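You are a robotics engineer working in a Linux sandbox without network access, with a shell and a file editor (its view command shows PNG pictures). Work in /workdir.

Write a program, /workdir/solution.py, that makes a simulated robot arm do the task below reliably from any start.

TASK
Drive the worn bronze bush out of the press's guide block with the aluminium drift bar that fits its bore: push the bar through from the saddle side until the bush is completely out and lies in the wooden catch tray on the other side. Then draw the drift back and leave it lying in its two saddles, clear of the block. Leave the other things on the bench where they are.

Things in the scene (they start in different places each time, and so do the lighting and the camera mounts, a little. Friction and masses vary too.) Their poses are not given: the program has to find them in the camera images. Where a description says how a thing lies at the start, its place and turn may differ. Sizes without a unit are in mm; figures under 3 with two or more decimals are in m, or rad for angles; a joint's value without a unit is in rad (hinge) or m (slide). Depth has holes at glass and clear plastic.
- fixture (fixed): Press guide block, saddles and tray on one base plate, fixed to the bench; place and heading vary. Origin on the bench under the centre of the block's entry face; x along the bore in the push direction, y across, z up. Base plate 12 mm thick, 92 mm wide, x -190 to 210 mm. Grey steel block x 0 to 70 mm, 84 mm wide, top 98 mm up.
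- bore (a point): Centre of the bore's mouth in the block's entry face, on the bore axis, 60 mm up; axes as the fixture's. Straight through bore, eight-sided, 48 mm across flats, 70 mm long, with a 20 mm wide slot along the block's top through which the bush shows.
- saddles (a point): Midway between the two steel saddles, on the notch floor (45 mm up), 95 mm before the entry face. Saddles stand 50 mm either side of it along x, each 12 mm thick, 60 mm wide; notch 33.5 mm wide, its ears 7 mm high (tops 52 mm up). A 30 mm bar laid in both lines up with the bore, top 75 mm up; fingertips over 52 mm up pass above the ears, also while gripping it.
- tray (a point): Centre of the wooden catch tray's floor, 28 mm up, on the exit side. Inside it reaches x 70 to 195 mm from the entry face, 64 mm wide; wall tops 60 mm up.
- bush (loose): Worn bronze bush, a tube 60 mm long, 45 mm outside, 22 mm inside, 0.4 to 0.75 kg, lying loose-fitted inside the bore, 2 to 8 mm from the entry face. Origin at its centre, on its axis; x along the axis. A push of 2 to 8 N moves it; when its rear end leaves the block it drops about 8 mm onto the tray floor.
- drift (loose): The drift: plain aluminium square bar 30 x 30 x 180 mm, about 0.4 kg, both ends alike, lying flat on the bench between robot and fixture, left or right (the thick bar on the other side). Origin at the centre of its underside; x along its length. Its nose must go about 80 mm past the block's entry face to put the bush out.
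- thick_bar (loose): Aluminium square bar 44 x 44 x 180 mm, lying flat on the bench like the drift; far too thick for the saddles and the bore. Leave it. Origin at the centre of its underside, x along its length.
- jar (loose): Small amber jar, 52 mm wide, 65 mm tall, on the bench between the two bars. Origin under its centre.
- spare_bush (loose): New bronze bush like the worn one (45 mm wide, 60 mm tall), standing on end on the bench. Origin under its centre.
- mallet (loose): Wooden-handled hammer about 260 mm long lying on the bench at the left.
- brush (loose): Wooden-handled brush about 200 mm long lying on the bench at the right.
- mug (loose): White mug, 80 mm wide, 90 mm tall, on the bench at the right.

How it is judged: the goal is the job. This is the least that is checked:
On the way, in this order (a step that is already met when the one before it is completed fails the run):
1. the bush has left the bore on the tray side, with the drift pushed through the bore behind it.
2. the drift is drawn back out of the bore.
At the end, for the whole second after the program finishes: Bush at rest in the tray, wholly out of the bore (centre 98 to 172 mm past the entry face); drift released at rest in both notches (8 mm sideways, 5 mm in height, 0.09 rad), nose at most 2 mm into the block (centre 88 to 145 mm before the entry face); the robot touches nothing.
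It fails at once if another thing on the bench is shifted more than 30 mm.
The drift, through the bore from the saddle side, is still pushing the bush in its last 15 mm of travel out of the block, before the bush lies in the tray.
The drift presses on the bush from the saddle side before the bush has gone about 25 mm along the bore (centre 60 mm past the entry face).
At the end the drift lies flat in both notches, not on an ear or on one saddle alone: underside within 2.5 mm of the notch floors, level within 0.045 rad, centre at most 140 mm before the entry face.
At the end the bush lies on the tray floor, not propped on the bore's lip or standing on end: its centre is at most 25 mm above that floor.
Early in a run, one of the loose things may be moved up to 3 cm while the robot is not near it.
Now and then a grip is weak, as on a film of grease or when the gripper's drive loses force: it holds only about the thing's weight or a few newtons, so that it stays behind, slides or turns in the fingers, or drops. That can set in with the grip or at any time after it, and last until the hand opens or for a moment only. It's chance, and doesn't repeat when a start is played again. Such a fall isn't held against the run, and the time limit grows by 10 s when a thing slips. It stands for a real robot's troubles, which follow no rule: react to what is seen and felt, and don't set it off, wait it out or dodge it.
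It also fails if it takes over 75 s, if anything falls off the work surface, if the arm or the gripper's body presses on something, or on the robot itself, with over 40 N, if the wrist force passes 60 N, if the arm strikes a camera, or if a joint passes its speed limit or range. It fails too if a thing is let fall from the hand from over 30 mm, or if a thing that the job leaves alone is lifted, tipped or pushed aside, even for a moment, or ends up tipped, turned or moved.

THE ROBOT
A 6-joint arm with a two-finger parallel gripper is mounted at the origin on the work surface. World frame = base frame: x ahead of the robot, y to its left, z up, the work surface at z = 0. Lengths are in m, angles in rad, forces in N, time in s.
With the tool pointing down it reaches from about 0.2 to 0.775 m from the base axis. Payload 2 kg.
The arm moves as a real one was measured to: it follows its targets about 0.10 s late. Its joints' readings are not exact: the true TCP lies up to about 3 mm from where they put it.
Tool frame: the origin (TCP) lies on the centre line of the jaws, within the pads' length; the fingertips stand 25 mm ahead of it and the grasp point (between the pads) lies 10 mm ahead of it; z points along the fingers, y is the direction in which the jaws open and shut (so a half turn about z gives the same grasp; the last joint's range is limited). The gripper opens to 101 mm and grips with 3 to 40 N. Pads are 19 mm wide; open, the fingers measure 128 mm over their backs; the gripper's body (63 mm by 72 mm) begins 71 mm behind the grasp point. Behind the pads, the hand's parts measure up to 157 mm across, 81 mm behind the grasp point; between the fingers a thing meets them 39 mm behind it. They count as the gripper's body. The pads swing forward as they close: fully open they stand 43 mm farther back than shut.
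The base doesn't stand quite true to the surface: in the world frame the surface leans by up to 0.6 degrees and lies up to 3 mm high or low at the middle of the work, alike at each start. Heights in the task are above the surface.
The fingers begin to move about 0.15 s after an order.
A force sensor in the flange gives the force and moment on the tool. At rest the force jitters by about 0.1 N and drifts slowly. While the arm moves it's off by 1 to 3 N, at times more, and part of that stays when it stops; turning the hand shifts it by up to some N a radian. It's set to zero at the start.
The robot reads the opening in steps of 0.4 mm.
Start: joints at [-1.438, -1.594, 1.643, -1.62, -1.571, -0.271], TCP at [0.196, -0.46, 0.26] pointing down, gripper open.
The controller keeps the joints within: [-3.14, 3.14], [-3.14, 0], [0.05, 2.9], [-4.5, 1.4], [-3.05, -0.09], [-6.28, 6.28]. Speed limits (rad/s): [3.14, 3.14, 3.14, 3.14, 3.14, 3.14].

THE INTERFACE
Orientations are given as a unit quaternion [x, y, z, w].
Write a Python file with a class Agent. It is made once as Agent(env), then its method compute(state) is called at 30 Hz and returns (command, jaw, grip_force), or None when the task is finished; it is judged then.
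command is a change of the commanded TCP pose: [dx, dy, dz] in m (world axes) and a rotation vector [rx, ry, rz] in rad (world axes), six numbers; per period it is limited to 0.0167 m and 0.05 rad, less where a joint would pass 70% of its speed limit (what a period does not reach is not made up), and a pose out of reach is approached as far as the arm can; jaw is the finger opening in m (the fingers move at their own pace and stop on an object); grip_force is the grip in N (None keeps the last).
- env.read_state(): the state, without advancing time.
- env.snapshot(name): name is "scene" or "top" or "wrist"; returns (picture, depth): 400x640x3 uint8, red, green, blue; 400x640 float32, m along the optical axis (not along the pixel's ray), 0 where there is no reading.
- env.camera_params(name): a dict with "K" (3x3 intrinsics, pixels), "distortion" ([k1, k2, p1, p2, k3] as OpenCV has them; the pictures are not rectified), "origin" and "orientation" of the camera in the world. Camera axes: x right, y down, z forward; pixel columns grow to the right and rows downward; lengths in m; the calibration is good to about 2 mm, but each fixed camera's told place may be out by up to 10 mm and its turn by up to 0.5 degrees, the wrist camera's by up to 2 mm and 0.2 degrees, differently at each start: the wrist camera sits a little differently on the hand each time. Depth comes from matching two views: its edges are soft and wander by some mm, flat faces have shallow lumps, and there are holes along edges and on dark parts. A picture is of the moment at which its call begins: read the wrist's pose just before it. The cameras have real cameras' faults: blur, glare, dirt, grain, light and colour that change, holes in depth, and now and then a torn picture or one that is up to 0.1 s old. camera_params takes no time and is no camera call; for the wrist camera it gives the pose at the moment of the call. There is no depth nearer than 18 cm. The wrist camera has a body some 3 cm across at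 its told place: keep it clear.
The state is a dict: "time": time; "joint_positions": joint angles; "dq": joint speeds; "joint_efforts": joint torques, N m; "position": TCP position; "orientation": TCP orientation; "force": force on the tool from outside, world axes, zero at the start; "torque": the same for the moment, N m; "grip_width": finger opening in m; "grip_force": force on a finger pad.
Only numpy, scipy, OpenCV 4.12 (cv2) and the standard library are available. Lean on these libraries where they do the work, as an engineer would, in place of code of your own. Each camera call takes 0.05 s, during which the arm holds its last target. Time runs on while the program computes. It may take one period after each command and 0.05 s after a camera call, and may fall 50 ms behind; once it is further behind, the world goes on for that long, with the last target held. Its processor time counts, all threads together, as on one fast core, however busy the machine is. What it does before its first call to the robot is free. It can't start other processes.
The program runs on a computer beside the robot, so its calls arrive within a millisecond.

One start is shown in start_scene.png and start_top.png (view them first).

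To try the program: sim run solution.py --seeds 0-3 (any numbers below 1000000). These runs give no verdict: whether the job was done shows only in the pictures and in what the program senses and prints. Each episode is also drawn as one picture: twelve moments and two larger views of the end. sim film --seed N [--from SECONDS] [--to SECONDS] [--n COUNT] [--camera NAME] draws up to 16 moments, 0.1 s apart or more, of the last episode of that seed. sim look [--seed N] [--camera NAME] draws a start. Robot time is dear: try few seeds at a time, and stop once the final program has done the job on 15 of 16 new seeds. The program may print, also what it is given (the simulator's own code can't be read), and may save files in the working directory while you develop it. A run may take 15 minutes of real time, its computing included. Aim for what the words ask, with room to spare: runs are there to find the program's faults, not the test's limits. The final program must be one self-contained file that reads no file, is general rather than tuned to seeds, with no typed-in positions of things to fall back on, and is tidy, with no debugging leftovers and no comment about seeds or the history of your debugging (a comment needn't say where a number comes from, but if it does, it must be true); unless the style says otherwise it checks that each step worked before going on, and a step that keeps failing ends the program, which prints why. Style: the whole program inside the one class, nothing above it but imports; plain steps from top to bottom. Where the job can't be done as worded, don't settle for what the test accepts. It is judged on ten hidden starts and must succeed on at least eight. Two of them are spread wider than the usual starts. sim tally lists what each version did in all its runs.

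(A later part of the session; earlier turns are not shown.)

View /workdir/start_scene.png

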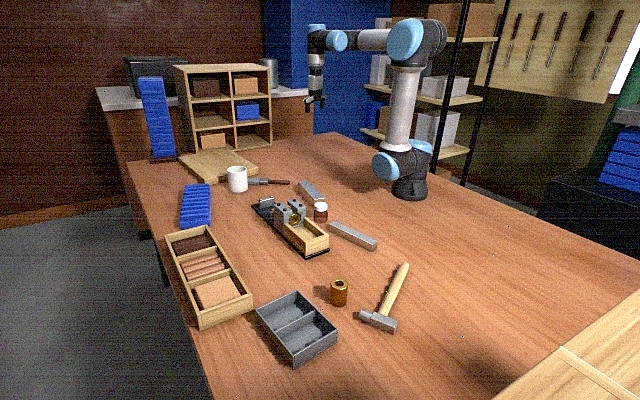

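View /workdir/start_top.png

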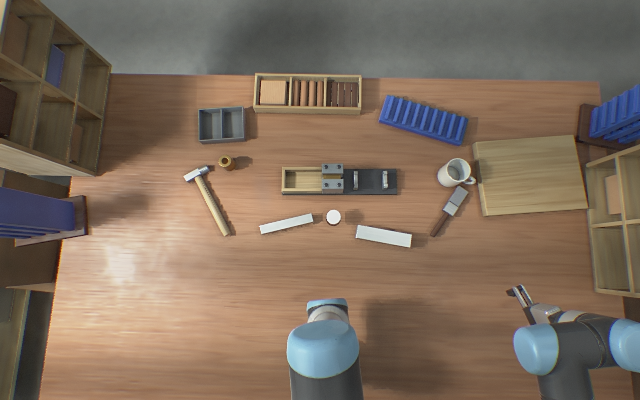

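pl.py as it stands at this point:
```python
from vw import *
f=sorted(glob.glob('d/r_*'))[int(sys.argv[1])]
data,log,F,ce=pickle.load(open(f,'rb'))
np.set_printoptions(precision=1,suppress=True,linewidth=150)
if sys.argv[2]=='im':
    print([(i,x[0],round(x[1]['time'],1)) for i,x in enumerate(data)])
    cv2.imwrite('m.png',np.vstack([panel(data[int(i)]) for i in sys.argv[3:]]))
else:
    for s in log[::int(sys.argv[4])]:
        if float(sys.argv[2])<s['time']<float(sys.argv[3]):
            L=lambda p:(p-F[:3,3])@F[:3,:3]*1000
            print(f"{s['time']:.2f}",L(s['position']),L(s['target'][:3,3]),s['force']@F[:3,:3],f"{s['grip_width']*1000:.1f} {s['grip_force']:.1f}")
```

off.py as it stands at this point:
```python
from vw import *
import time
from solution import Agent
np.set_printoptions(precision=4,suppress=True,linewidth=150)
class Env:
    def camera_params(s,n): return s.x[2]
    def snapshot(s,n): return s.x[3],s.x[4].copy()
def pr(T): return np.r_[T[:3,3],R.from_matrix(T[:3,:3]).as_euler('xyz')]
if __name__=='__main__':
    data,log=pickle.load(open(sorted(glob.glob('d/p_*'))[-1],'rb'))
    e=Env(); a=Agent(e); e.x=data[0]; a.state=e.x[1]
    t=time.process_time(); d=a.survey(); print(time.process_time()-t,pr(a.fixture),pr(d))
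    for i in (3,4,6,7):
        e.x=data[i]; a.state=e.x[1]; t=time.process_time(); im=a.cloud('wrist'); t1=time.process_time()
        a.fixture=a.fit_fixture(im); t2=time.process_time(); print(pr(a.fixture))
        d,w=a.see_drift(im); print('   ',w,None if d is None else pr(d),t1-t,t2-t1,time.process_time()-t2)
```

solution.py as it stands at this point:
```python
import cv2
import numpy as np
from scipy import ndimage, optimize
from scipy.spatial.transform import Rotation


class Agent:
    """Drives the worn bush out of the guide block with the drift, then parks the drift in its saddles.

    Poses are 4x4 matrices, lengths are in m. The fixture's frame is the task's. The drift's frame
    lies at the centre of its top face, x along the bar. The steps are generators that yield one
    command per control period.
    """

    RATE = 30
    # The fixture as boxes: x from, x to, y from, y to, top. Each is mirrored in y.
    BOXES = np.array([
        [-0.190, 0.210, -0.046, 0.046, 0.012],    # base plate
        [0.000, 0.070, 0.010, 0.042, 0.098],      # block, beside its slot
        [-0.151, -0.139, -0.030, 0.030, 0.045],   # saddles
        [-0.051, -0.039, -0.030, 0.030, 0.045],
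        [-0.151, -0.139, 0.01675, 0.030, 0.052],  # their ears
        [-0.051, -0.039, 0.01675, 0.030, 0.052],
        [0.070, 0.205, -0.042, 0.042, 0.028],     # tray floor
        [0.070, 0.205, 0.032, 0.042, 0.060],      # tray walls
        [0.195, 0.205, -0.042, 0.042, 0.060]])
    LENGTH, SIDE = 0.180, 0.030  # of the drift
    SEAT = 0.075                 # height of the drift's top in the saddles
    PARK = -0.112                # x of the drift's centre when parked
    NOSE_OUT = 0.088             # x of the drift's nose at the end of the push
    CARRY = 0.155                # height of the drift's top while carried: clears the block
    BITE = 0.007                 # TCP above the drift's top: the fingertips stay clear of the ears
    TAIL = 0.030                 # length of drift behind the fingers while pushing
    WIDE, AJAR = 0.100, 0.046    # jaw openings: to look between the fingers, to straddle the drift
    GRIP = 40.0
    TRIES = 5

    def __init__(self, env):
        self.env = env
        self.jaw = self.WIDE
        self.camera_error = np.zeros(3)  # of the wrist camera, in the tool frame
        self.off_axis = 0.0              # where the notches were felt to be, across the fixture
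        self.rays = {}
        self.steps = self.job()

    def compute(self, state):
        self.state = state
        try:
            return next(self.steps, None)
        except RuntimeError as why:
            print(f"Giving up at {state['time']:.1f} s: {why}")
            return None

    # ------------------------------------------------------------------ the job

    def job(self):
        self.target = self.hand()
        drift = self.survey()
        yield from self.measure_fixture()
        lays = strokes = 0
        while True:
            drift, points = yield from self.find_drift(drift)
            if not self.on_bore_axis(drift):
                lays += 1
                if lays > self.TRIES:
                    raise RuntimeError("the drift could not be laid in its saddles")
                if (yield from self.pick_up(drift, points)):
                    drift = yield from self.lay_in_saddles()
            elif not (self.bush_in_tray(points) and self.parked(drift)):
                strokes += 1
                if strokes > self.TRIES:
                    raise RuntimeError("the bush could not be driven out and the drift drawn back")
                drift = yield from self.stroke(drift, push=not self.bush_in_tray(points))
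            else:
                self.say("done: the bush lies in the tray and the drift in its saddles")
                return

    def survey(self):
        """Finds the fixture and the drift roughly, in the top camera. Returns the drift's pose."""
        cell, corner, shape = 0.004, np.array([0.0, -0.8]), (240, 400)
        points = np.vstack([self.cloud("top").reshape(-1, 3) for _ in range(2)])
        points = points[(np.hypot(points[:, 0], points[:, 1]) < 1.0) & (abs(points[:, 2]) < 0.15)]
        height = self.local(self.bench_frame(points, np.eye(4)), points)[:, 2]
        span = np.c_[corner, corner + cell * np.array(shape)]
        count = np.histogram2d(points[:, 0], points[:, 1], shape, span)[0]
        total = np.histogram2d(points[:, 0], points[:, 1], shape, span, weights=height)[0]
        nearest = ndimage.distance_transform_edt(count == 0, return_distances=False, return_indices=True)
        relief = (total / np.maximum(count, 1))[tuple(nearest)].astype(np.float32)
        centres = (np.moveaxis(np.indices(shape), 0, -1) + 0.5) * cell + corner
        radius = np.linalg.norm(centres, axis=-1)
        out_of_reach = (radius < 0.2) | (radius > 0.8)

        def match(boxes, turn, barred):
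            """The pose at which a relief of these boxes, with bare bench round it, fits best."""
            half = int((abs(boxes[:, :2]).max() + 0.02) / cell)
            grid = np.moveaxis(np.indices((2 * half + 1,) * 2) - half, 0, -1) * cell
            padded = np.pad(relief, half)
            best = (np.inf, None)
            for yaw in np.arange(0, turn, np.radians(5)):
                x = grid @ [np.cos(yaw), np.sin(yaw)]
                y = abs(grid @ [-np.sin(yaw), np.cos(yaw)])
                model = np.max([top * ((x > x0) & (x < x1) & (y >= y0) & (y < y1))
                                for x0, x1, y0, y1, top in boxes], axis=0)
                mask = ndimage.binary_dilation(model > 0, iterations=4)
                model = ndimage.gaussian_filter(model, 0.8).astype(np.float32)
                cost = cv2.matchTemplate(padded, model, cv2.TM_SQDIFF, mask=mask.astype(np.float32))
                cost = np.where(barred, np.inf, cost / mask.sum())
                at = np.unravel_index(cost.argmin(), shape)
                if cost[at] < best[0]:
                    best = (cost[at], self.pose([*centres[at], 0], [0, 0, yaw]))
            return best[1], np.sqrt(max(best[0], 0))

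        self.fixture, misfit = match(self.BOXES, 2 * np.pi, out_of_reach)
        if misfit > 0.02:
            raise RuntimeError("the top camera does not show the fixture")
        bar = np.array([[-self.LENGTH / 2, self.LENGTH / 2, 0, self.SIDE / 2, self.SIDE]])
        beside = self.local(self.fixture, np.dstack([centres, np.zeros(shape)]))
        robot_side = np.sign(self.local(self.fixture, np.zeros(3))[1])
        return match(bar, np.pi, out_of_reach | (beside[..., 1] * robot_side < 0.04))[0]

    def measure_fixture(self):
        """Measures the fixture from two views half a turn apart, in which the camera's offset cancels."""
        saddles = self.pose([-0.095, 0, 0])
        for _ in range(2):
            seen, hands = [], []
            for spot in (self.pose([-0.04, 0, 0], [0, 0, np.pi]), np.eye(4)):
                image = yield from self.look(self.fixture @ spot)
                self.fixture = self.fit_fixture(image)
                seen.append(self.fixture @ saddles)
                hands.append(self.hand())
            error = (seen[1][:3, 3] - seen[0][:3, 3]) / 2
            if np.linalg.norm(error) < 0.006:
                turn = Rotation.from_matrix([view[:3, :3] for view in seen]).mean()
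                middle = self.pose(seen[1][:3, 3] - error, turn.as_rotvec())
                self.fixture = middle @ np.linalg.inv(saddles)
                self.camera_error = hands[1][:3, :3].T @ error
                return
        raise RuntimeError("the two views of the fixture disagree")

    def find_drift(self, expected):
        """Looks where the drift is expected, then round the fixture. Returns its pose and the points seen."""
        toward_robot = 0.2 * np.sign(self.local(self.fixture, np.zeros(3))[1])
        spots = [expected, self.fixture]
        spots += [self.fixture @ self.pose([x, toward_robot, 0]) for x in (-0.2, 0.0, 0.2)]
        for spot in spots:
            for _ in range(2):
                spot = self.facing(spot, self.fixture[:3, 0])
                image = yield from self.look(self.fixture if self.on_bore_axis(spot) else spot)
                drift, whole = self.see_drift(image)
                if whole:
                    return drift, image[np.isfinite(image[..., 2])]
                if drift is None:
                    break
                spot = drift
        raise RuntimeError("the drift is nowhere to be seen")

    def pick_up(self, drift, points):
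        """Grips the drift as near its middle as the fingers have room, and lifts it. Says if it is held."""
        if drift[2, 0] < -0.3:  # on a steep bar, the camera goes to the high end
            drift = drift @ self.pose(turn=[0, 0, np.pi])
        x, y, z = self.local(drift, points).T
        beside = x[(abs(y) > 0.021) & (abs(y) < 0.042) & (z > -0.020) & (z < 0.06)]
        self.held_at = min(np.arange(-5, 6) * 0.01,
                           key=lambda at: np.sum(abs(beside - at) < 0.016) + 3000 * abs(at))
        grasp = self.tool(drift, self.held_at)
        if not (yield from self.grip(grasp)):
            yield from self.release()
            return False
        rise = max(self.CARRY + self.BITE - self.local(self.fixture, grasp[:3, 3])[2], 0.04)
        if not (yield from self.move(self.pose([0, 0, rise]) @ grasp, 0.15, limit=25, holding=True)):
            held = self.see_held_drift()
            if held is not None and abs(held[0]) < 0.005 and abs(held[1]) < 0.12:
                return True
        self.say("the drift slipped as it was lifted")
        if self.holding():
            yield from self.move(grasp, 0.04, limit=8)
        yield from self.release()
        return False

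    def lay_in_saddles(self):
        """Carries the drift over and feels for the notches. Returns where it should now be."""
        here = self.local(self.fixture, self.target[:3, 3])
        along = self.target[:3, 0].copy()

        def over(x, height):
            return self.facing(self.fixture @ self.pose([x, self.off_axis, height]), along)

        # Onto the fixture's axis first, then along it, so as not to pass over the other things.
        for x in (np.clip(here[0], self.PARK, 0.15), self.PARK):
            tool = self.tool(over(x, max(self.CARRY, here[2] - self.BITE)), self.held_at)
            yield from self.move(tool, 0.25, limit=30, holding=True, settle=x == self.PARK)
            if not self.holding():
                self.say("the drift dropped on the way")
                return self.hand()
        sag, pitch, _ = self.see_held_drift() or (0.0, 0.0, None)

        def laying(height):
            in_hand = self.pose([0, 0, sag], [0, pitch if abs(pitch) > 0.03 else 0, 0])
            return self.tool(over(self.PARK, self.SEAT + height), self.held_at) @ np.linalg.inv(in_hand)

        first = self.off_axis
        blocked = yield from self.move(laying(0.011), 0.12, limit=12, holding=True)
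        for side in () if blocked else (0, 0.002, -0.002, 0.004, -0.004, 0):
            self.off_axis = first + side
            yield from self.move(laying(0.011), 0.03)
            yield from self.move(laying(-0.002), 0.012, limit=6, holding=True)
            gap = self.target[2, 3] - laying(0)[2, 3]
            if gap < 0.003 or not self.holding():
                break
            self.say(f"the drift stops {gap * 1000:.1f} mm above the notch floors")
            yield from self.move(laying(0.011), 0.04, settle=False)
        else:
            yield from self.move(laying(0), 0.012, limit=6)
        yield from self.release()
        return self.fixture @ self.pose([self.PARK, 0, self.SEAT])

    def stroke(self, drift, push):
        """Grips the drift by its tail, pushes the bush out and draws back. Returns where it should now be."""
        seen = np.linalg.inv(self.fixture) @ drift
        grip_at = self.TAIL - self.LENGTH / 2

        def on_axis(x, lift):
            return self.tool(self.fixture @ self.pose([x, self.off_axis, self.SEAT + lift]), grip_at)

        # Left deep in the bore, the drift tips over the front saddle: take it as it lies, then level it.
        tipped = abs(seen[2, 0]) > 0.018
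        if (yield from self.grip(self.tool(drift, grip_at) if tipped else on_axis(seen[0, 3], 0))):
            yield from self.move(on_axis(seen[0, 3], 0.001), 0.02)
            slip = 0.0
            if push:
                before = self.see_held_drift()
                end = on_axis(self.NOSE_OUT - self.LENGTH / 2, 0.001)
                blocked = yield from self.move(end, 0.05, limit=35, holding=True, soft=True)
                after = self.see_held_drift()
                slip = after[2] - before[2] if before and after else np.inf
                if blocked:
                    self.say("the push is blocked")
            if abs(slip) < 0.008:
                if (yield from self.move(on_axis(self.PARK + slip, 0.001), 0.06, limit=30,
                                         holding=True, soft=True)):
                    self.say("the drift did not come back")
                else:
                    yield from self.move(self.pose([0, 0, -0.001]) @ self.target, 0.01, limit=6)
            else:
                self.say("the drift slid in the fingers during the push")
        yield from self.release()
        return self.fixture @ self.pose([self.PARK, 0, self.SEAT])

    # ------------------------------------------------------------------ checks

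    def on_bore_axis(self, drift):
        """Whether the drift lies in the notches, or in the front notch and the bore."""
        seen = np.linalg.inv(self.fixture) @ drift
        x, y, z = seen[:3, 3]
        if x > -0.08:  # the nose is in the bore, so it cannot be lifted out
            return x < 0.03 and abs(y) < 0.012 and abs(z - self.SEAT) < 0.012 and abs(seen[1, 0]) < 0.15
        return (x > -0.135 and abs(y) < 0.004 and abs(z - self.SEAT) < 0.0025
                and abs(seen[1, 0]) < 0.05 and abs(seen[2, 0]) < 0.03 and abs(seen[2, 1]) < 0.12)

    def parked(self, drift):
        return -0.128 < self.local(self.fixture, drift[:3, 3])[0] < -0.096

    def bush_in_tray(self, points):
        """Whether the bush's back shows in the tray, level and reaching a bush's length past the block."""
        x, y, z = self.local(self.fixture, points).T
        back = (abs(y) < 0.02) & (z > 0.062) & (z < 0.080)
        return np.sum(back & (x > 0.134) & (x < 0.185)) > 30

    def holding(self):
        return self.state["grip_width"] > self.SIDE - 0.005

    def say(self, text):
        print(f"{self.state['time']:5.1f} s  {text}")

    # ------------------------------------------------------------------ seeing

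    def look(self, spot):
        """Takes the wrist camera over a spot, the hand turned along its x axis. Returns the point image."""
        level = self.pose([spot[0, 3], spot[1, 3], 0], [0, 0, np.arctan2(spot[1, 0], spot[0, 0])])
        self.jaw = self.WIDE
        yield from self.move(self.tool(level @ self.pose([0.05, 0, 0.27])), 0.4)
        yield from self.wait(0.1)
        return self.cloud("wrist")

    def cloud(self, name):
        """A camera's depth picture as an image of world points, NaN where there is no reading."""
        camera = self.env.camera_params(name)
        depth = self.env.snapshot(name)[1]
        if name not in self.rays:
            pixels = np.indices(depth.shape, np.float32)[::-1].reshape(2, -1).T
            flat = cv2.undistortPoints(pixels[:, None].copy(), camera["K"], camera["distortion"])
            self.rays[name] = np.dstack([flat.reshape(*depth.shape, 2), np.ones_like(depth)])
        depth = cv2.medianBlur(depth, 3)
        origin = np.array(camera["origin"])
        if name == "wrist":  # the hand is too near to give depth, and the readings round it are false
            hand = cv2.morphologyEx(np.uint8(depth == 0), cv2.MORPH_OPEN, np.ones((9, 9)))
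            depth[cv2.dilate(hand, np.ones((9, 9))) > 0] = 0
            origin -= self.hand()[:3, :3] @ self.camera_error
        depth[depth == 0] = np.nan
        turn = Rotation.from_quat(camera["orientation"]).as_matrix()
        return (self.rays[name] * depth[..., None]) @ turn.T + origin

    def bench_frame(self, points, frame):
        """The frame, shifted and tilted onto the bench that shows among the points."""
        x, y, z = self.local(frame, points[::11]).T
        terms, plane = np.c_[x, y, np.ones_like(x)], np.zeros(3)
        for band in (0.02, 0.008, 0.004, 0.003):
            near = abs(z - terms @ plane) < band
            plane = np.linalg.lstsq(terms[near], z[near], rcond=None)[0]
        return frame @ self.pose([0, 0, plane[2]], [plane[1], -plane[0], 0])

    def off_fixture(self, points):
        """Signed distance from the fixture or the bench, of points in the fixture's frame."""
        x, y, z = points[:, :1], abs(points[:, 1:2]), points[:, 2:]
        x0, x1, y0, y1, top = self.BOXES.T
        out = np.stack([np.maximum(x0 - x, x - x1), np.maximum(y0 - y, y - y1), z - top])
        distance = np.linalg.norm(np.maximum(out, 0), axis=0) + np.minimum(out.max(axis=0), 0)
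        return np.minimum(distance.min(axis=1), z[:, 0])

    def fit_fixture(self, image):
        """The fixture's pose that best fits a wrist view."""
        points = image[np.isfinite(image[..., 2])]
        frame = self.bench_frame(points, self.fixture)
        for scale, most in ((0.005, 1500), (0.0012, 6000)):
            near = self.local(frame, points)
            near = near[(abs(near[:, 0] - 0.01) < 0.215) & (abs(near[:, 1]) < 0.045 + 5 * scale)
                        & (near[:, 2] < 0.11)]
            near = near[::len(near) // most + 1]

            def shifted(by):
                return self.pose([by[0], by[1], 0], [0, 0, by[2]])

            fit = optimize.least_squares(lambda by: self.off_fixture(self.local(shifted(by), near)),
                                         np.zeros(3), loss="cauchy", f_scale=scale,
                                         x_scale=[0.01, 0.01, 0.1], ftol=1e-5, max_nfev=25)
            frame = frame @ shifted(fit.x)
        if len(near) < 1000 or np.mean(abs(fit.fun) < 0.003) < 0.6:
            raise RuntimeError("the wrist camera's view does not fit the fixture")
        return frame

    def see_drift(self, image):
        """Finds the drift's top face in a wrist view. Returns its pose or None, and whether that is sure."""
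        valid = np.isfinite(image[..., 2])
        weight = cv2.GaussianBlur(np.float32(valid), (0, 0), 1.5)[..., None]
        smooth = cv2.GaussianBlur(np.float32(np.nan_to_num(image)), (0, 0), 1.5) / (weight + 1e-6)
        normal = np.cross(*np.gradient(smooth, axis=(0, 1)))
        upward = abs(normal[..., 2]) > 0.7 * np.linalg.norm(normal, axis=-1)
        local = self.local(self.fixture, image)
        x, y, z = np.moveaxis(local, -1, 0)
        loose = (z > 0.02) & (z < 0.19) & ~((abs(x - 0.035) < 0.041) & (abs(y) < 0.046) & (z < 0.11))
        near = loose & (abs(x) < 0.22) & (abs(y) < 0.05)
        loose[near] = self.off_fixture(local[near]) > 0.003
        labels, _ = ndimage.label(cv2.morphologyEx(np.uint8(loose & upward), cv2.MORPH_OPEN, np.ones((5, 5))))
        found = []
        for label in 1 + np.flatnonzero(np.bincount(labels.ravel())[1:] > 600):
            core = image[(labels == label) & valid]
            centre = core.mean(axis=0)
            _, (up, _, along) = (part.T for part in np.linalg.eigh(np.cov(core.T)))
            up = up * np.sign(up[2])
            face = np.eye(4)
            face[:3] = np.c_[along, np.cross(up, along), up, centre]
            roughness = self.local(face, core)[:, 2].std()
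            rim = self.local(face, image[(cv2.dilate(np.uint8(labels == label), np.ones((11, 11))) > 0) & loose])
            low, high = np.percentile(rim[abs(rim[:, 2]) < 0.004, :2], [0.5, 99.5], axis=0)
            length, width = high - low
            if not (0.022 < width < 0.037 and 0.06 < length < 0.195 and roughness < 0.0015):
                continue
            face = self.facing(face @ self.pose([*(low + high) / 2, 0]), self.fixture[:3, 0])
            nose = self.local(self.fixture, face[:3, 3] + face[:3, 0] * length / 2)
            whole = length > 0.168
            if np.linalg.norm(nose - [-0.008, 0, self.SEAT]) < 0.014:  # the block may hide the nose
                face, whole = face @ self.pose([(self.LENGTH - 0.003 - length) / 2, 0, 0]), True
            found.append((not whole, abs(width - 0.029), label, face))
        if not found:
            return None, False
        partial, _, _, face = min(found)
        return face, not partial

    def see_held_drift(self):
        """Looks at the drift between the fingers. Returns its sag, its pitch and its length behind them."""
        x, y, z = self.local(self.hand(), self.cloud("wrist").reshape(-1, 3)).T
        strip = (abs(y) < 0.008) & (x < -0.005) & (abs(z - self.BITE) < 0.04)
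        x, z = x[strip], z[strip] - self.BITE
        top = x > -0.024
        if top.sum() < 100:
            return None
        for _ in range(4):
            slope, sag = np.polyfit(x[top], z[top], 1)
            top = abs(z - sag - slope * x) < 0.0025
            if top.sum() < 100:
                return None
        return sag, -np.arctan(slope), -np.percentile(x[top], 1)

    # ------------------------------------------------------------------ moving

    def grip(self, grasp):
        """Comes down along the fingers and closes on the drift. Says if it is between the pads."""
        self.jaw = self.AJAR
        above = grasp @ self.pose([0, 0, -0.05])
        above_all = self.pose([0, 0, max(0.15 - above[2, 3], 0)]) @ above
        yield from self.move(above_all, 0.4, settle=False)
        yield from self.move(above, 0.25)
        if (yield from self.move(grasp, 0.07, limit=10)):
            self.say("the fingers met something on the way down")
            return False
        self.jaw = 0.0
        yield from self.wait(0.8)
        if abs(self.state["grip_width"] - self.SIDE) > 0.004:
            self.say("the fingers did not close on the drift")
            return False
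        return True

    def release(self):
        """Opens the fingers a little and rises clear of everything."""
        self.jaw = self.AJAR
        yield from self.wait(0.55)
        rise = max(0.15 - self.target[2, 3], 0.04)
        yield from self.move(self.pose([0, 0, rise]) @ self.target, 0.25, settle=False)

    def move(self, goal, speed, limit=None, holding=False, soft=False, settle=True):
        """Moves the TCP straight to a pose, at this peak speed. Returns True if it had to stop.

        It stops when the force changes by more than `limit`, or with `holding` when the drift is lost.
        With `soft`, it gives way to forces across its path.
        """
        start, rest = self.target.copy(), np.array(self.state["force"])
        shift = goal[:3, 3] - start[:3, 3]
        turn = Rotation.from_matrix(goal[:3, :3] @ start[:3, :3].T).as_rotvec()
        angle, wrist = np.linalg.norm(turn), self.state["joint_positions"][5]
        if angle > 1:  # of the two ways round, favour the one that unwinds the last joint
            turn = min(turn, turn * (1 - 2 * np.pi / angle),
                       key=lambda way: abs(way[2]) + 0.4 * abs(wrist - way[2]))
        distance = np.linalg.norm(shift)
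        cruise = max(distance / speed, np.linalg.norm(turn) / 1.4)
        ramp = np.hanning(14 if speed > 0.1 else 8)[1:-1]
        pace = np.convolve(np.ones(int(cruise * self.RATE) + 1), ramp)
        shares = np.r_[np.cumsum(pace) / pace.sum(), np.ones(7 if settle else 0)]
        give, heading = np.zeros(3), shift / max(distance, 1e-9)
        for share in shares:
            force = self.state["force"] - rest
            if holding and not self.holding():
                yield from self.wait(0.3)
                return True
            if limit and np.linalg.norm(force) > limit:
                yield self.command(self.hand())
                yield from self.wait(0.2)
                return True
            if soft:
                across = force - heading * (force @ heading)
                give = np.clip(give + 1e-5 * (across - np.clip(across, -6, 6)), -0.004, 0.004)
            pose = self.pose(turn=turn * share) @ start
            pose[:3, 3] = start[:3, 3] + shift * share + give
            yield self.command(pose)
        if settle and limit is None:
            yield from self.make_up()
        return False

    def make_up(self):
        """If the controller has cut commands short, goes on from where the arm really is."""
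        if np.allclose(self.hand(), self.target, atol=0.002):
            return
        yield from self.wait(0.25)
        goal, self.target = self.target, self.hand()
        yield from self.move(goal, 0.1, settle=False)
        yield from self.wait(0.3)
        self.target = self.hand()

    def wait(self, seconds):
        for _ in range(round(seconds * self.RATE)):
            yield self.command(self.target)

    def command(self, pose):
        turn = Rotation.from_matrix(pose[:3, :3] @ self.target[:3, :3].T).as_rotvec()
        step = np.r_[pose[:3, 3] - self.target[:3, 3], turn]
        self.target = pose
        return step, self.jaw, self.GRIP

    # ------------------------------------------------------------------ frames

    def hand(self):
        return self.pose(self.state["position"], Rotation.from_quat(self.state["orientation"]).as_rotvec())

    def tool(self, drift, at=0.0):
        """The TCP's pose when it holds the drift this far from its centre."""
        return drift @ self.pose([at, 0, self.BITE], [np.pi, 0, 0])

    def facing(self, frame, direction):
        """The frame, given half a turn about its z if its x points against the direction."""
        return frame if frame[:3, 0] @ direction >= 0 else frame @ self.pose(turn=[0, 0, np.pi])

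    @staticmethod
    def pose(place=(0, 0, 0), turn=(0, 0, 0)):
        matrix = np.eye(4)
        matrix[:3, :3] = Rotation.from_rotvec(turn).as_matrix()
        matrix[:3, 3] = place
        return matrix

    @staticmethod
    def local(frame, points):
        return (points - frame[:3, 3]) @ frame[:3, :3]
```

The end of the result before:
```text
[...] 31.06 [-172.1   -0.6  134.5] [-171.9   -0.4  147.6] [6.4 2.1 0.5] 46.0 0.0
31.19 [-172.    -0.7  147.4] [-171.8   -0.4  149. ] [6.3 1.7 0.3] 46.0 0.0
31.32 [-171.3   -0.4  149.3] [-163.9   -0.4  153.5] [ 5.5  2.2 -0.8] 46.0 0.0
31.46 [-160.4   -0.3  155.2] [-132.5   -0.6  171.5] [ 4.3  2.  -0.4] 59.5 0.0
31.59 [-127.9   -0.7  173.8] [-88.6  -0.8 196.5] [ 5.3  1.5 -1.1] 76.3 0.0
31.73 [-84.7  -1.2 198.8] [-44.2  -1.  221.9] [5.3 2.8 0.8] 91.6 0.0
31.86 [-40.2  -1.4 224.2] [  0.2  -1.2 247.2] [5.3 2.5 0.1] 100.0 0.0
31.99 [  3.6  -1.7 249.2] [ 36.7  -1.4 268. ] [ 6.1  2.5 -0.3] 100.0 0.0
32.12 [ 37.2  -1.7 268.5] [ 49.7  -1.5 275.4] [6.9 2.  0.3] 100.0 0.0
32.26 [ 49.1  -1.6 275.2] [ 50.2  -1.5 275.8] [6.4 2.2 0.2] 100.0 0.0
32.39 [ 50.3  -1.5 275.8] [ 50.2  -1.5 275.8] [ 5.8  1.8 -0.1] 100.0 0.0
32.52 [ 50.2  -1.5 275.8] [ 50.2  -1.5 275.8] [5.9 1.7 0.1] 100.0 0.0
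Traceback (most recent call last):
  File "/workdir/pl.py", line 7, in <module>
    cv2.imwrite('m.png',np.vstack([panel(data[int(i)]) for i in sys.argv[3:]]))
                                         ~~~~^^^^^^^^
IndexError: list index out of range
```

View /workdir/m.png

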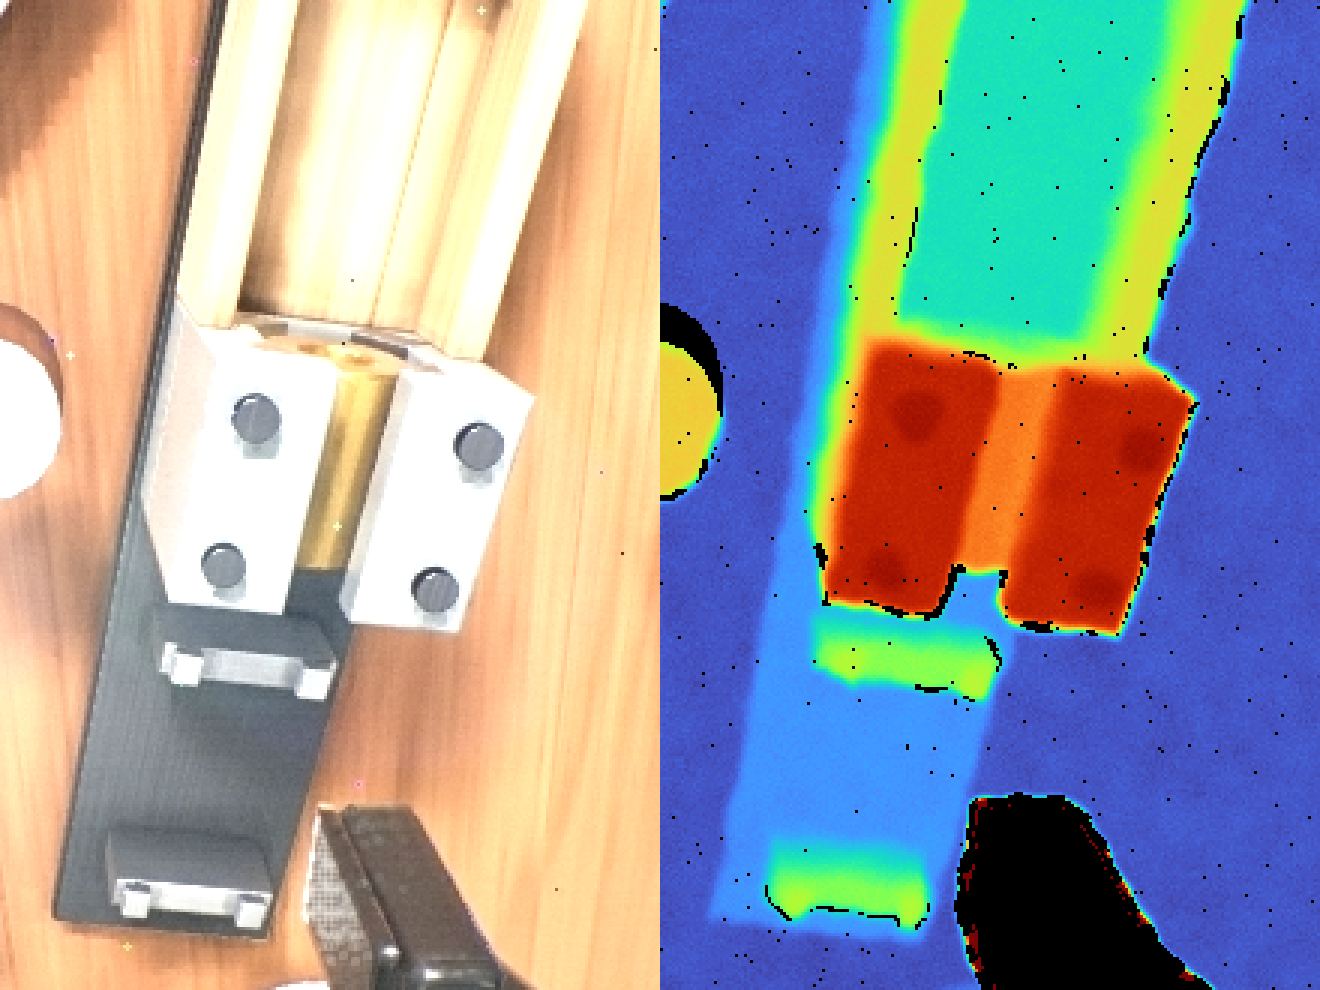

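```bash
cd /workdir; python3 pl.py 1 im 5 7 10 11 12
```

View /workdir/m.png

```text
[(0, 'top', 0.0), (1, 'top', 0.1), (2, 'wrist', 3.0), (3, 'wrist', 6.1), (4, 'wrist', 7.3), (5, 'wrist', 12.4), (6, 'wrist', 14.9), (7, 'wrist', 20.3), (8, 'wrist', 23.8), (9, 'wrist', 26.4), (10, 'wrist', 30.6), (11, 'wrist', 33.2), (12, 'wrist', 38.4)]
```

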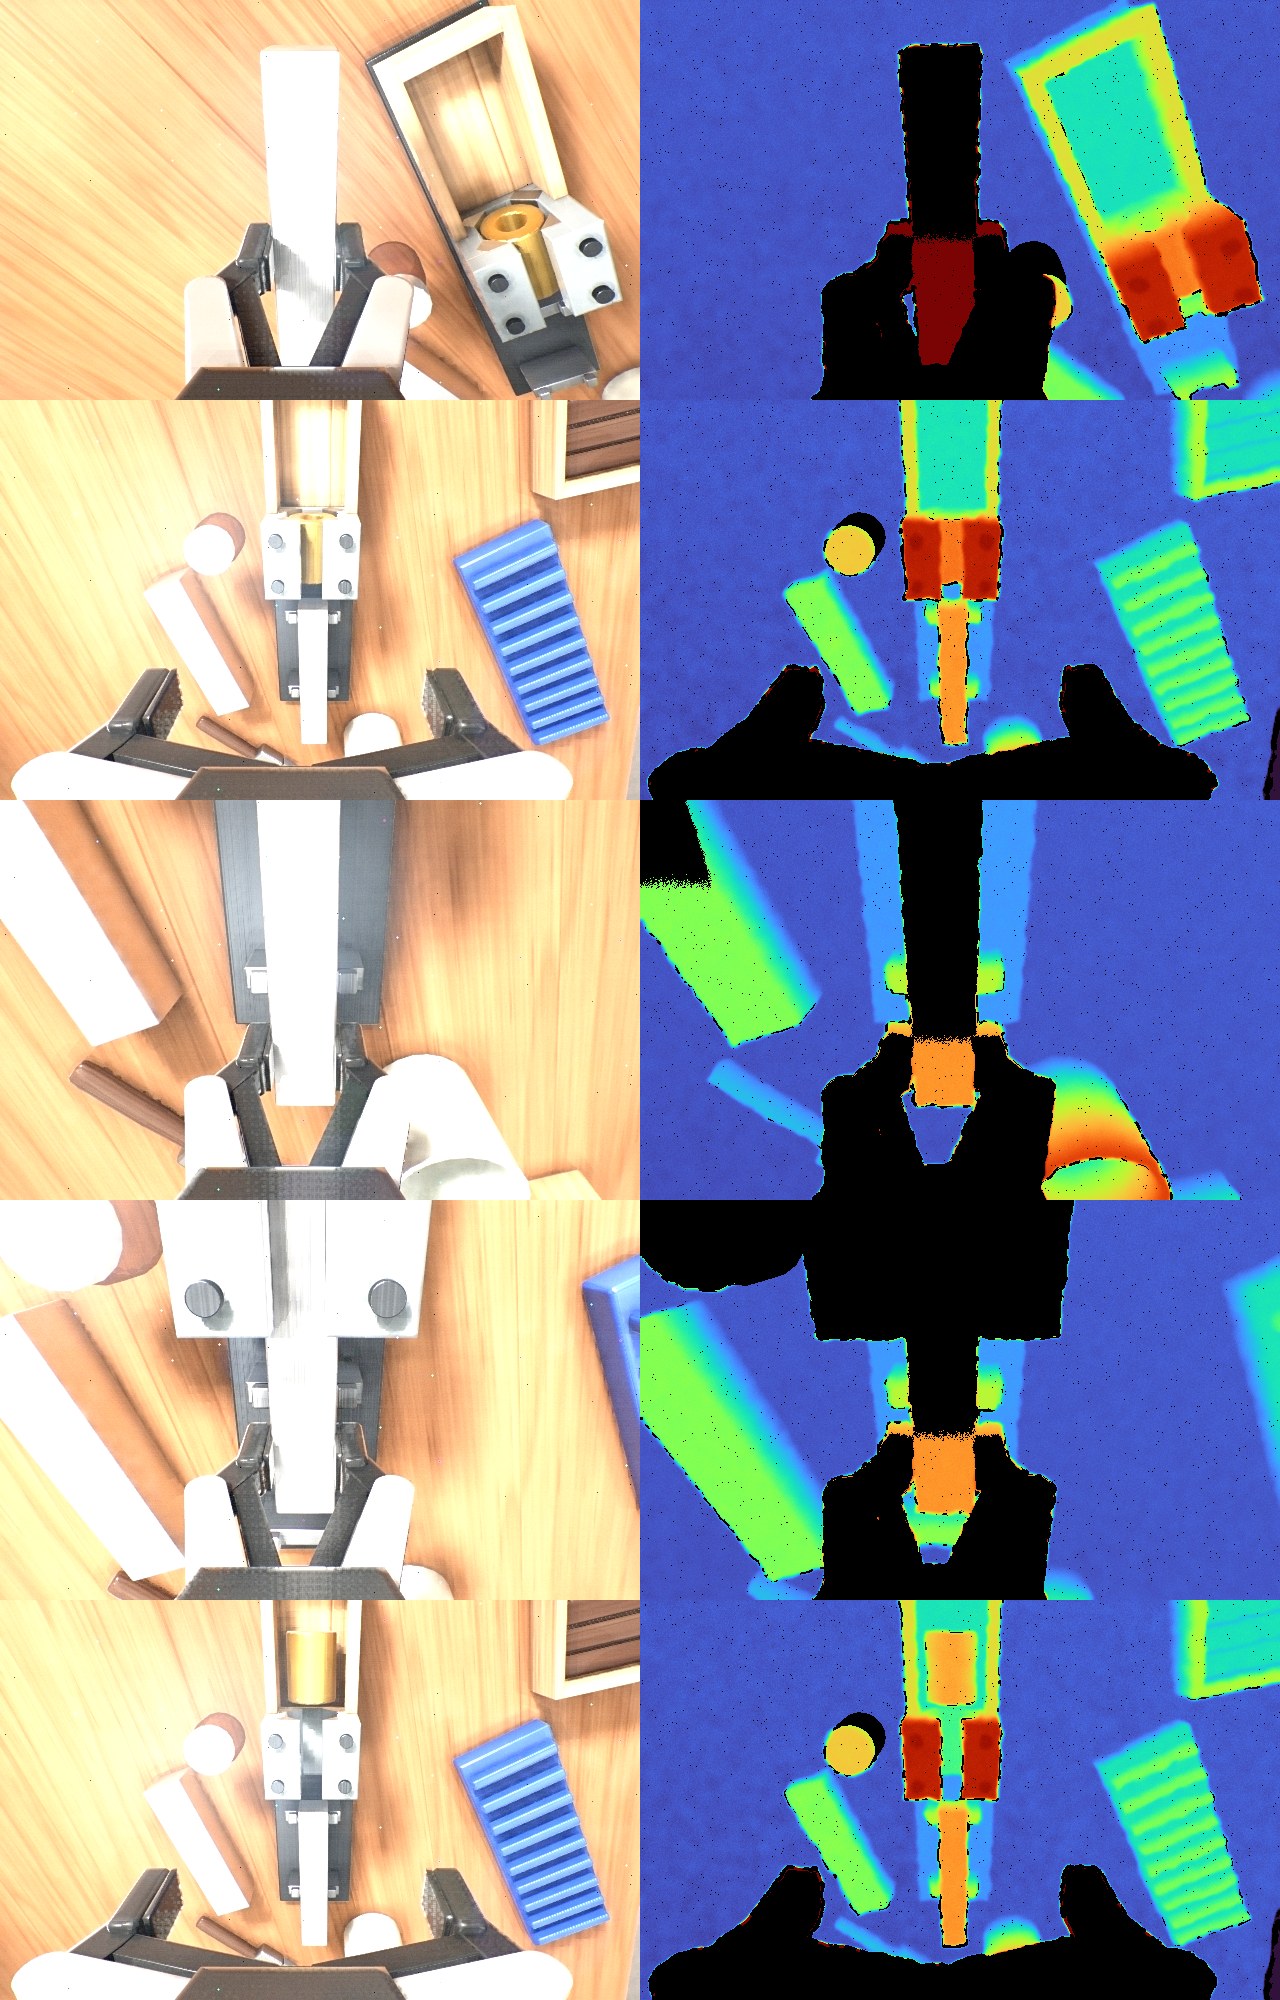

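```bash
cd /workdir; cat > off2.py <<'E'
from off import *
src=open('solution.py').read().replace("            if not (0.022 <","            if .015<width<.05 and length>.06 and DBG: print('      c',self.local(self.fixture,centre),round(length,4),round(width,4),round(roughness,4))\n            if not (0.022 <")
g={'DBG':len(sys.argv)>1}; exec(src,g)
for f in sorted(glob.glob('d/r_*'))[eval(sys.argv[1]) if len(sys.argv)>1 else slice(None)]:
    data,log,F,ce=pickle.load(open(f,'rb')); e=Env(); a=g['Agent'](e); a.fixture=F; a.camera_error=ce; print(f)
    for i,x in enumerate(data):
        if i>3 and x[1]['position'][2]>.25:
            e.x=x; a.state=x[1]; d,w=a.see_drift(a.cloud('wrist')); print(' ',i,w,None if d is None else pr(np.linalg.inv(F)@d))
E
python3 off2.py 'slice(None)'
```

```text
d/r_17992232058.pk
      c [-0.2281  0.1117  0.0298] 0.1773 0.0275 0.0006
      c [-0.3429 -0.1996  0.0325] 0.0953 0.0421 0.0021
  4 True [-0.2341  0.1097  0.0298 -0.0036 -0.0056  0.3338]
      c [0.1131 0.1441 0.0437] 0.1258 0.0441 0.0005
      c [-0.1054 -0.0001  0.0749] 0.1794 0.0284 0.0006
  7 True [-0.1122  0.0002  0.0749 -0.005   0.0006  0.0012]
      c [0.1138 0.1438 0.0438] 0.1249 0.0442 0.0005
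      c [-0.1037 -0.0004  0.075 ] 0.1781 0.0275 0.0005
  10 True [-0.1114 -0.0002  0.075  -0.0021  0.0032  0.0055]
d/r_17992232115.pk
      c [0.1736 0.1083 0.0295] 0.1783 0.0294 0.0005
  4 True [ 0.1652  0.1127  0.0296  0.0114  0.006  -0.4884]
      c [ 0.1602 -0.2621  0.0256] 0.0671 0.0231 0.0011
      c [ 0.0243 -0.2057  0.0268] 0.0955 0.019 0.0005
      c [ 0.0021 -0.2163  0.0331] 0.0963 0.0378 0.0015
      c [-0.0269 -0.2319  0.0328] 0.0986 0.0409 0.0016
      c [-0.0867  0.1322  0.0442] 0.1751 0.0451 0.0014
      c [-0.0528 -0.2485  0.0341] 0.0966 0.0392 0.0012
      c [-0.1039 -0.0005  0.0746] 0.1771 0.0279 0.0038
      c [-0.0812 -0.2637  0.0337] 0.0983 0.0387 0.0011
      c [-0.1095 -0.2773  0.0347] 0.0978 0.0451 0.0011
      c [-0.1375 -0.293   0.0343] 0.097 0.043 0.001
      c [-0.1649 -0.3096  0.0343] 0.0936 0.0425 0.001
      c [-0.1919 -0.3265  0.035 ] 0.0954 0.0453 0.0011
  7 False [ 0.1579 -0.2672  0.0252  0.1228  0.0037 -1.4849]
      c [ 0.0234 -0.2047  0.0268] 0.0966 0.0186 0.0005
      c [ 0.0024 -0.2171  0.0332] 0.0957 0.0374 0.0014
      c [-0.0262 -0.2325  0.0331] 0.0973 0.0391 0.0014
      c [-0.0868  0.1318  0.0442] 0.1764 0.0447 0.0011
      c [-0.0534 -0.2481  0.034 ] 0.097 0.0373 0.0012
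      c [-0.1033 -0.0007  0.0749] 0.1774 0.0284 0.0015
      c [-0.0819 -0.2627  0.0337] 0.0967 0.0405 0.0012
      c [-0.1094 -0.2777  0.0347] 0.0959 0.0426 0.0013
      c [-0.1382 -0.2923  0.0344] 0.0961 0.0439 0.001
      c [-0.1648 -0.3096  0.0342] 0.0954 0.044 0.0012
      c [-0.1919 -0.3259  0.0352] 0.0973 0.0447 0.0011
  9 True [-0.1106 -0.0005  0.0749  0.0445 -0.0059  0.0029]
      c [ 0.1606 -0.2638  0.0254] 0.0678 0.0223 0.001
      c [ 0.0241 -0.2057  0.0269] 0.0966 0.019 0.0005
      c [ 0.0017 -0.2165  0.0329] 0.0961 0.0376 0.0015
      c [-0.0257 -0.233   0.033 ] 0.0977 0.0413 0.0015
      c [-0.0871  0.132   0.0442] 0.1769 0.0445 0.0011
      c [-0.0529 -0.2485  0.0342] 0.0966 0.0385 0.0012
      c [-0.1038 -0.0007  0.0751] 0.1794 0.0278 0.0006
      c [-0.082  -0.2634  0.0338] 0.0963 0.0392 0.0012
      c [-0.1097 -0.2779  0.0345] 0.0984 0.0421 0.0012
      c [-0.1383 -0.2925  0.0344] 0.0975 0.043 0.0011
      c [-0.1648 -0.3094  0.0341] 0.0942 0.0448 0.0011
      c [-0.1916 -0.3256  0.0349] 0.0954 0.0455 0.001
  12 True [-0.1141 -0.0006  0.0751  0.0056  0.0015  0.001 ]
```

```bash
cd /workdir; cat > ed.py <<'E'
s=open('solution.py').read()
def rep(a,b):
    global s
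    assert s.count(a)==1,(s.count(a),a); s=s.replace(a,b)
rep("PARK = -0.112 ","PARK = -0.109 ")
rep("    GRIP = 40.0\n","    FIRM, LIGHT = 40.0, 28.0     # grips, N: to carry, and to push (a jam makes the drift slide)\n")
rep("        self.jaw = self.WIDE\n        self.camera_error","        self.jaw, self.squeeze = self.WIDE, self.FIRM\n        self.camera_error")
rep("return step, self.jaw, self.GRIP","return step, self.jaw, self.squeeze")
rep("""        robot_side = np.sign(self.local(self.fixture, np.zeros(3))[1])
        return match(bar, np.pi, out_of_reach | (beside[..., 1] * robot_side < 0.04))[0]
""","""        self.robot_side = np.sign(self.local(self.fixture, np.zeros(3))[1])
        toward_robot = beside[..., 1] * self.robot_side
        behind = toward_robot < np.where(abs(beside[..., 0]) < 0.22, 0.04, -0.08)
        return match(bar, np.pi, out_of_reach | behind)[0]
""")
rep("""        for _ in range(2):
            seen, hands = [], []
""","""        for _ in range(3):
            seen, shares = [], []
""")
rep("""                self.fixture = self.fit_fixture(image)
                seen.append(self.fixture @ saddles)
                hands.append(self.hand())
""","""                self.fixture, share = self.fit_fixture(image)
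                seen.append(self.fixture @ saddles)
                shares.append(share)
""")
rep("if np.linalg.norm(error) < 0.006:","if min(shares) > 0.6 and np.linalg.norm(error) < 0.006:")
rep("hands[1][:3, :3].T @ error","self.hand()[:3, :3].T @ error")
rep('"the two views of the fixture disagree"','"the wrist views do not fit the fixture, or disagree"')
rep('''"""The fixture's pose that best fits a wrist view."""''','''"""The fixture's pose that best fits a wrist view, and the share of points that agree with it."""''')
rep("""        if len(near) < 1000 or np.mean(abs(fit.fun) < 0.003) < 0.6:
            raise RuntimeError("the wrist camera's view does not fit the fixture")
        return frame
""","""        return frame, np.mean(abs(fit.fun) < 0.003)
""")
rep("""        toward_robot = 0.2 * np.sign(self.local(self.fixture, np.zeros(3))[1])
        spots = [expected, self.fixture]
        spots += [self.fixture @ self.pose([x, toward_robot, 0]) for x in (-0.2, 0.0, 0.2)]
""","""        spots = [expected, self.fixture]
        spots += [self.fixture @ self.pose([x, 0.15 * self.robot_side, 0]) for x in (0.2, -0.2, 0.0)]
""")
rep("""                if drift is None:
                    break
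""","""                if drift is None or np.linalg.norm(drift[:2, 3] - spot[:2, 3]) > 0.2:
                    break
""")
rep("if not (yield from self.grip(grasp)):","if not (yield from self.grip(grasp, self.FIRM)):")
rep("""        rise = max(self.CARRY + self.BITE - self.local(self.fixture, grasp[:3, 3])[2], 0.04)
""","""        low_end = self.local(self.fixture, drift[:3, 3])[2] - abs(drift[2, 0]) * self.LENGTH / 2
        rise = max(self.CARRY - low_end, 0.04)
""")
rep("abs(held[0]) < 0.005","abs(held[0]) < 0.004")
rep("""        if self.holding():
            yield from self.move(grasp, 0.04, limit=8)
""","""        if self.holding():  # put it back, slowly from where it may touch
            if not (yield from self.move(self.pose([0, 0, 0.022]) @ grasp, 0.12, limit=15, holding=True)):
                yield from self.move(grasp, 0.015, limit=10, holding=True)
""")
a=s.index("        sag, pitch, _ = self.see_held"); b=s.index("        yield from self.release()\n        return self.fixture @ self.pose([self.PARK, 0, self.SEAT])\n\n    def stroke")
s=s[:a]+'''
        def laying(height):
            """The TCP's pose with the drift this high over the notch floors, allowing for its slip."""
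            in_hand = self.pose([0, 0, sag], [0, np.clip(pitch, -0.35, 0.35) * (abs(pitch) > 0.03), 0])
            return self.tool(over(self.PARK, self.SEAT + height), self.held_at) @ np.linalg.inv(in_hand)

        sag, pitch, _ = self.see_held_drift() or (0.0, 0.0, None)
        first = self.off_axis
        for side in (0, 0.002, -0.002, 0.004, -0.004, 0):
            self.off_axis = first + side
            if (yield from self.move(laying(0.011), 0.11, limit=15, holding=True)):
                break
            yield from self.move(laying(-0.002), 0.012, limit=6, holding=True)
            sag = (self.see_held_drift() or [sag])[0]
            gap = self.target[2, 3] - laying(0)[2, 3]
            if gap < 0.003 or not self.holding():
                break
            self.say(f"the drift stops {gap * 1000:.1f} mm above the notch floors")
            yield from self.move(laying(0.011), 0.04, settle=False)
        else:
            yield from self.move(laying(0), 0.012, limit=6)
'''+s[b:]
rep("""        if (yield from self.grip(self.tool(drift, grip_at) if tipped else on_axis(seen[0, 3], 0))):
""","""        grasp = self.tool(drift, grip_at) if tipped else on_axis(seen[0, 3], 0)
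        if (yield from self.grip(grasp, self.LIGHT)):
""")
rep("if x > -0.08: ","if x > -0.085: ")
rep("(x > 0.134)","(x > 0.137)")
rep("return -0.128 <","return -0.125 <")
a=s.index("            core = image[(labels"); b=s.index("            rim = self.local")
s=s[:a]+'''            core = flat = image[(labels == label) & valid]
            for _ in range(4):  # a plane, refitted without the stray points from the edges
                up, _, along = np.linalg.eigh(np.cov(flat.T))[1].T
                centre = flat.mean(axis=0)
                off = (core - centre) @ up
                off = abs(off - np.median(off))
                roughness = np.median(off)
                flat = core[off <= 4 * roughness]
            up = up * np.sign(up[2])
            face = np.eye(4)
            face[:3] = np.c_[along, np.cross(up, along), up, centre]
'''+s[b:]
rep("roughness < 0.0015","roughness < 0.001")
rep("(0.022 < width < 0.037 and 0.06 < length","(0.023 < width < 0.036 and 0.06 < length")
rep("def grip(self, grasp):","def grip(self, grasp, squeeze):")
rep("""        self.jaw = self.AJAR
        above =""","""        self.jaw, self.squeeze = self.AJAR, squeeze
        above =""")
rep("""        yield from self.wait(0.8)
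        if abs(self.state["grip_width"] - self.SIDE) > 0.004:
            self.say("the fingers did not close on the drift")
""","""        yield from self.wait(0.7)
        if abs(self.state["grip_width"] - self.SIDE) > 0.004 or self.state["grip_force"] < squeeze / 2:
            self.say("the fingers did not close firmly on the drift")
""")
open('solution.py','w').write(s)
E
python3 ed.py; python3 off2.py 'slice(None)' | grep -v ' -0\.[23]'; cat solution.py hooks.py > dev.py; sim run dev.py --seeds 2-7
```

```text
d/r_17992232058.pk
  4 True [-0.234   0.1097  0.0298 -0.0043 -0.0044  0.3329]
  7 True [-0.1117  0.0002  0.0749 -0.0088  0.002  -0.0002]
  10 True [-0.1114 -0.0002  0.075  -0.0002  0.0039  0.0053]
d/r_17992232115.pk
  4 True [ 0.1651  0.1126  0.0296  0.0124  0.0063 -0.4877]
  7 True [-0.1097 -0.0006  0.0751  0.0081  0.0001 -0.0075]
  9 True [-0.1106 -0.0003  0.075   0.022  -0.001   0.0007]
  12 True [-0.1138 -0.0006  0.0751  0.0018  0.0032 -0.0009]
seed 2: ran (34.38 s, 1.14 s of it while the program computed)
  peaks (forces smoothed over 0.04 s; joint_speed as a share of its limit): {'wrist_N': 8.83, 'joint_speed': 0.41}
  printed:
      6.4 s  fix [ 0.6338  0.0463  0.0007 -0.0048 -0.0031  1.3791] cam [-0.002   0.0006  0.0001]
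      7.8 s  drift True [ 0.1434  0.22    0.0292  0.0065 -0.0015  0.1135] bush False
     12.7 s  held [-0.0004 -0.0031  0.0629] w 0.0288 f 36.6
     15.7 s  held [-0.0003 -0.0043  0.0638] w 0.0288 f 36.6
     18.2 s  held [-0.0002 -0.0032  0.063 ] w 0.0288 f 37.0
     20.7 s  drift True [-0.1111  0.0005  0.0751 -0.0112  0.004   0.0055] bush False
     24.8 s  held [-0.0011  0.0396  0.0284] w 0.0292 f 26.5
     27.5 s  held [-0.0008  0.012   0.028 ] w 0.0292 f 26.4
     33.0 s  drift True [-0.1093 -0.0001  0.075  -0.0144  0.0011  0.0079] bush True
     33.0 s  done: the bush lies in the tray and the drift in its saddles
seed 3: ran (34.94 s, 1.29 s of it while the program computed)
  peaks (forces smoothed over 0.04 s; joint_speed as a share of its limit): {'wrist_N': 7.97, 'joint_speed': 0.41}
  printed:
      6.3 s  fix [ 0.631  -0.0966  0.0017 -0.0058 -0.0021  1.6153] cam [-0.0002 -0.0011  0.0001]
      8.0 s  drift True [ 0.3397  0.1018  0.029   0.0164 -0.0021  0.0781] bush False
     13.0 s  held [ 0.0036 -0.0059  0.0689] w 0.0281 f 43.9
     15.9 s  held [ 0.0036 -0.005   0.0683] w 0.0281 f 43.9
     18.4 s  held [ 0.0037 -0.0064  0.0691] w 0.0281 f 44.4
     20.9 s  drift False [ 0.1531 -0.2651  0.0304  0.0708  0.0025  1.4762] bush False
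     21.7 s  drift True [-0.1087 -0.0004  0.0751  0.0027  0.0007 -0.0081] bush False
     25.7 s  held [-0.0001  0.0131  0.0296] w 0.0296 f 14.6
     28.3 s  held [0.0003 0.0012 0.0318] w 0.0288 f 26.1
     33.5 s  drift True [-0.1102 -0.001   0.0751 -0.0047  0.0015 -0.0059] bush True
     33.5 s  done: the bush lies in the tray and the drift in its saddles
seed 4: ran (40.36 s, 1.27 s of it while the program computed)
  peaks (forces smoothed over 0.04 s; joint_speed as a share of its limit): {'wrist_N': 9.73, 'joint_speed': 0.42}
  printed:
      6.6 s  fix [ 0.6546  0.0806  0.0002 -0.0048 -0.003   1.3775] cam [-0.0003 -0.0005 -0.0001]
      8.4 s  drift True [-0.3365  0.1581  0.0294 -0.0153 -0.0011  0.4728] bush False
     13.3 s  held [-0.     -0.0044  0.0604] w 0.0288 f 36.5
     15.7 s  held [ 0.0001 -0.0045  0.061 ] w 0.0288 f 36.5
     18.4 s  held [-0.     -0.0025  0.0606] w 0.0288 f 36.9
     20.8 s  drift True [-0.1085 -0.0006  0.075  -0.0032  0.0023 -0.0008] bush False
     24.4 s  the fingers did not close firmly on the drift
     27.0 s  drift True [-0.1081 -0.0004  0.0749  0.001   0.0022  0.0015] bush False
     31.0 s  held [0.0001 0.013  0.0312] w 0.0292 f 26.4
     33.6 s  held [-0.      0.0123  0.0305] w 0.0292 f 26.2
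     38.9 s  drift True [-0.1103 -0.0008  0.0748  0.0025  0.0012 -0.0002] bush True
     38.9 s  done: the bush lies in the tray and the drift in its saddles
seed 5: ran (34.6 s, 1.33 s of it while the program computed)
  peaks (forces smoothed over 0.04 s; joint_speed as a share of its limit): {'wrist_N': 8.16, 'joint_speed': 0.4}
  printed:
      6.4 s  fix [ 0.579  -0.0043  0.0011 -0.0051 -0.0027  1.4704] cam [ 0.0016 -0.      0.0001]
      8.0 s  drift True [ 0.265   0.2225  0.0291 -0.0114  0.0017 -0.2371] bush False
     12.9 s  held [0.0008 0.0025 0.063 ] w 0.0285 f 36.6
     16.1 s  held [0.0007 0.006  0.0622] w 0.0285 f 36.6
     18.7 s  held [0.0008 0.0032 0.0628] w 0.0285 f 37.0
     21.1 s  drift True [-0.1093 -0.0004  0.0745 -0.0088 -0.0015 -0.0036] bush False
     25.2 s  held [0.0002 0.0228 0.0309] w 0.0292 f 26.2
     27.9 s  held [0.0003 0.0084 0.0312] w 0.0292 f 26.1
     33.2 s  drift True [-0.1086 -0.0009  0.0746  0.0095 -0.0012  0.0017] bush True
     33.2 s  done: the bush lies in the tray and the drift in its saddles
seed 6: ran (33.81 s, 1.31 s of it while the program computed)
  peaks (forces smoothed over 0.04 s; joint_speed as a share of its limit): {'wrist_N': 7.65, 'joint_speed': 0.4}
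  printed:
      6.2 s  fix [ 0.5632 -0.112   0.0006 -0.0056 -0.0028  1.5159] cam [-0.0009 -0.0001  0.0001]
      7.7 s  drift True [0.2482 0.1184 0.0292 0.0078 0.0012 0.2227] bush False
     12.6 s  held [-0.0011 -0.0013  0.0651] w 0.0285 f 36.5
     15.3 s  held [-0.0012  0.001   0.0655] w 0.0285 f 36.5
     17.9 s  held [-0.0011  0.0016  0.0647] w 0.0285 f 36.9
     20.4 s  drift True [-0.1112 -0.0006  0.0752  0.0344  0.0026 -0.0036] bush False
     24.4 s  held [-0.0015  0.0125  0.0279] w 0.0292 f 26.5
     27.1 s  held [-0.0015  0.0083  0.0281] w 0.0292 f 26.4
     32.4 s  drift True [-0.1059 -0.0003  0.0753  0.0206  0.0032 -0.0065] bush True
     32.4 s  done: the bush lies in the tray and the drift in its saddles
seed 7: ran (32.73 s, 0.93 s of it while the program computed)
  peaks (forces smoothed over 0.04 s; joint_speed as a share of its limit): {'wrist_N': 9.04, 'joint_speed': 0.41}
  printed:
      6.0 s  fix [ 0.6033 -0.0003  0.0037 -0.005  -0.003   1.4456] cam [ 0.0001 -0.0011 -0.0001]
      7.4 s  drift True [-0.1788  0.1293  0.0295  0.0085  0.0009  0.2215] bush False
     12.3 s  held [0.0012 0.0007 0.0661] w 0.0285 f 36.5
     14.2 s  held [ 0.0013 -0.0007  0.0659] w 0.0285 f 36.5
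     16.9 s  held [ 0.0014 -0.0049  0.0659] w 0.0285 f 37.0
     19.4 s  drift True [-0.1082 -0.0009  0.0747 -0.0056  0.0053  0.0042] bush False
     23.4 s  held [0.0013 0.0124 0.0295] w 0.0288 f 26.1
     26.0 s  held [ 0.0012 -0.026   0.0282] w 0.0288 f 26.3
     31.3 s  drift True [-0.1097 -0.0011  0.0747 -0.0027  0.0042  0.0006] bush True
     31.3 s  done: the bush lies in the tray and the drift in its saddles
seed 2 drawn, picture: /workdir/pics/film_9_2.png
seed 3 drawn, picture: /workdir/pics/film_9_3.png
seed 4 drawn, picture: /workdir/pics/film_9_4.png
seed 5 drawn, picture: /workdir/pics/film_9_5.png
seed 6 drawn, picture: /workdir/pics/film_9_6.png
seed 7 drawn, picture: /workdir/pics/film_9_7.png
6 run
```

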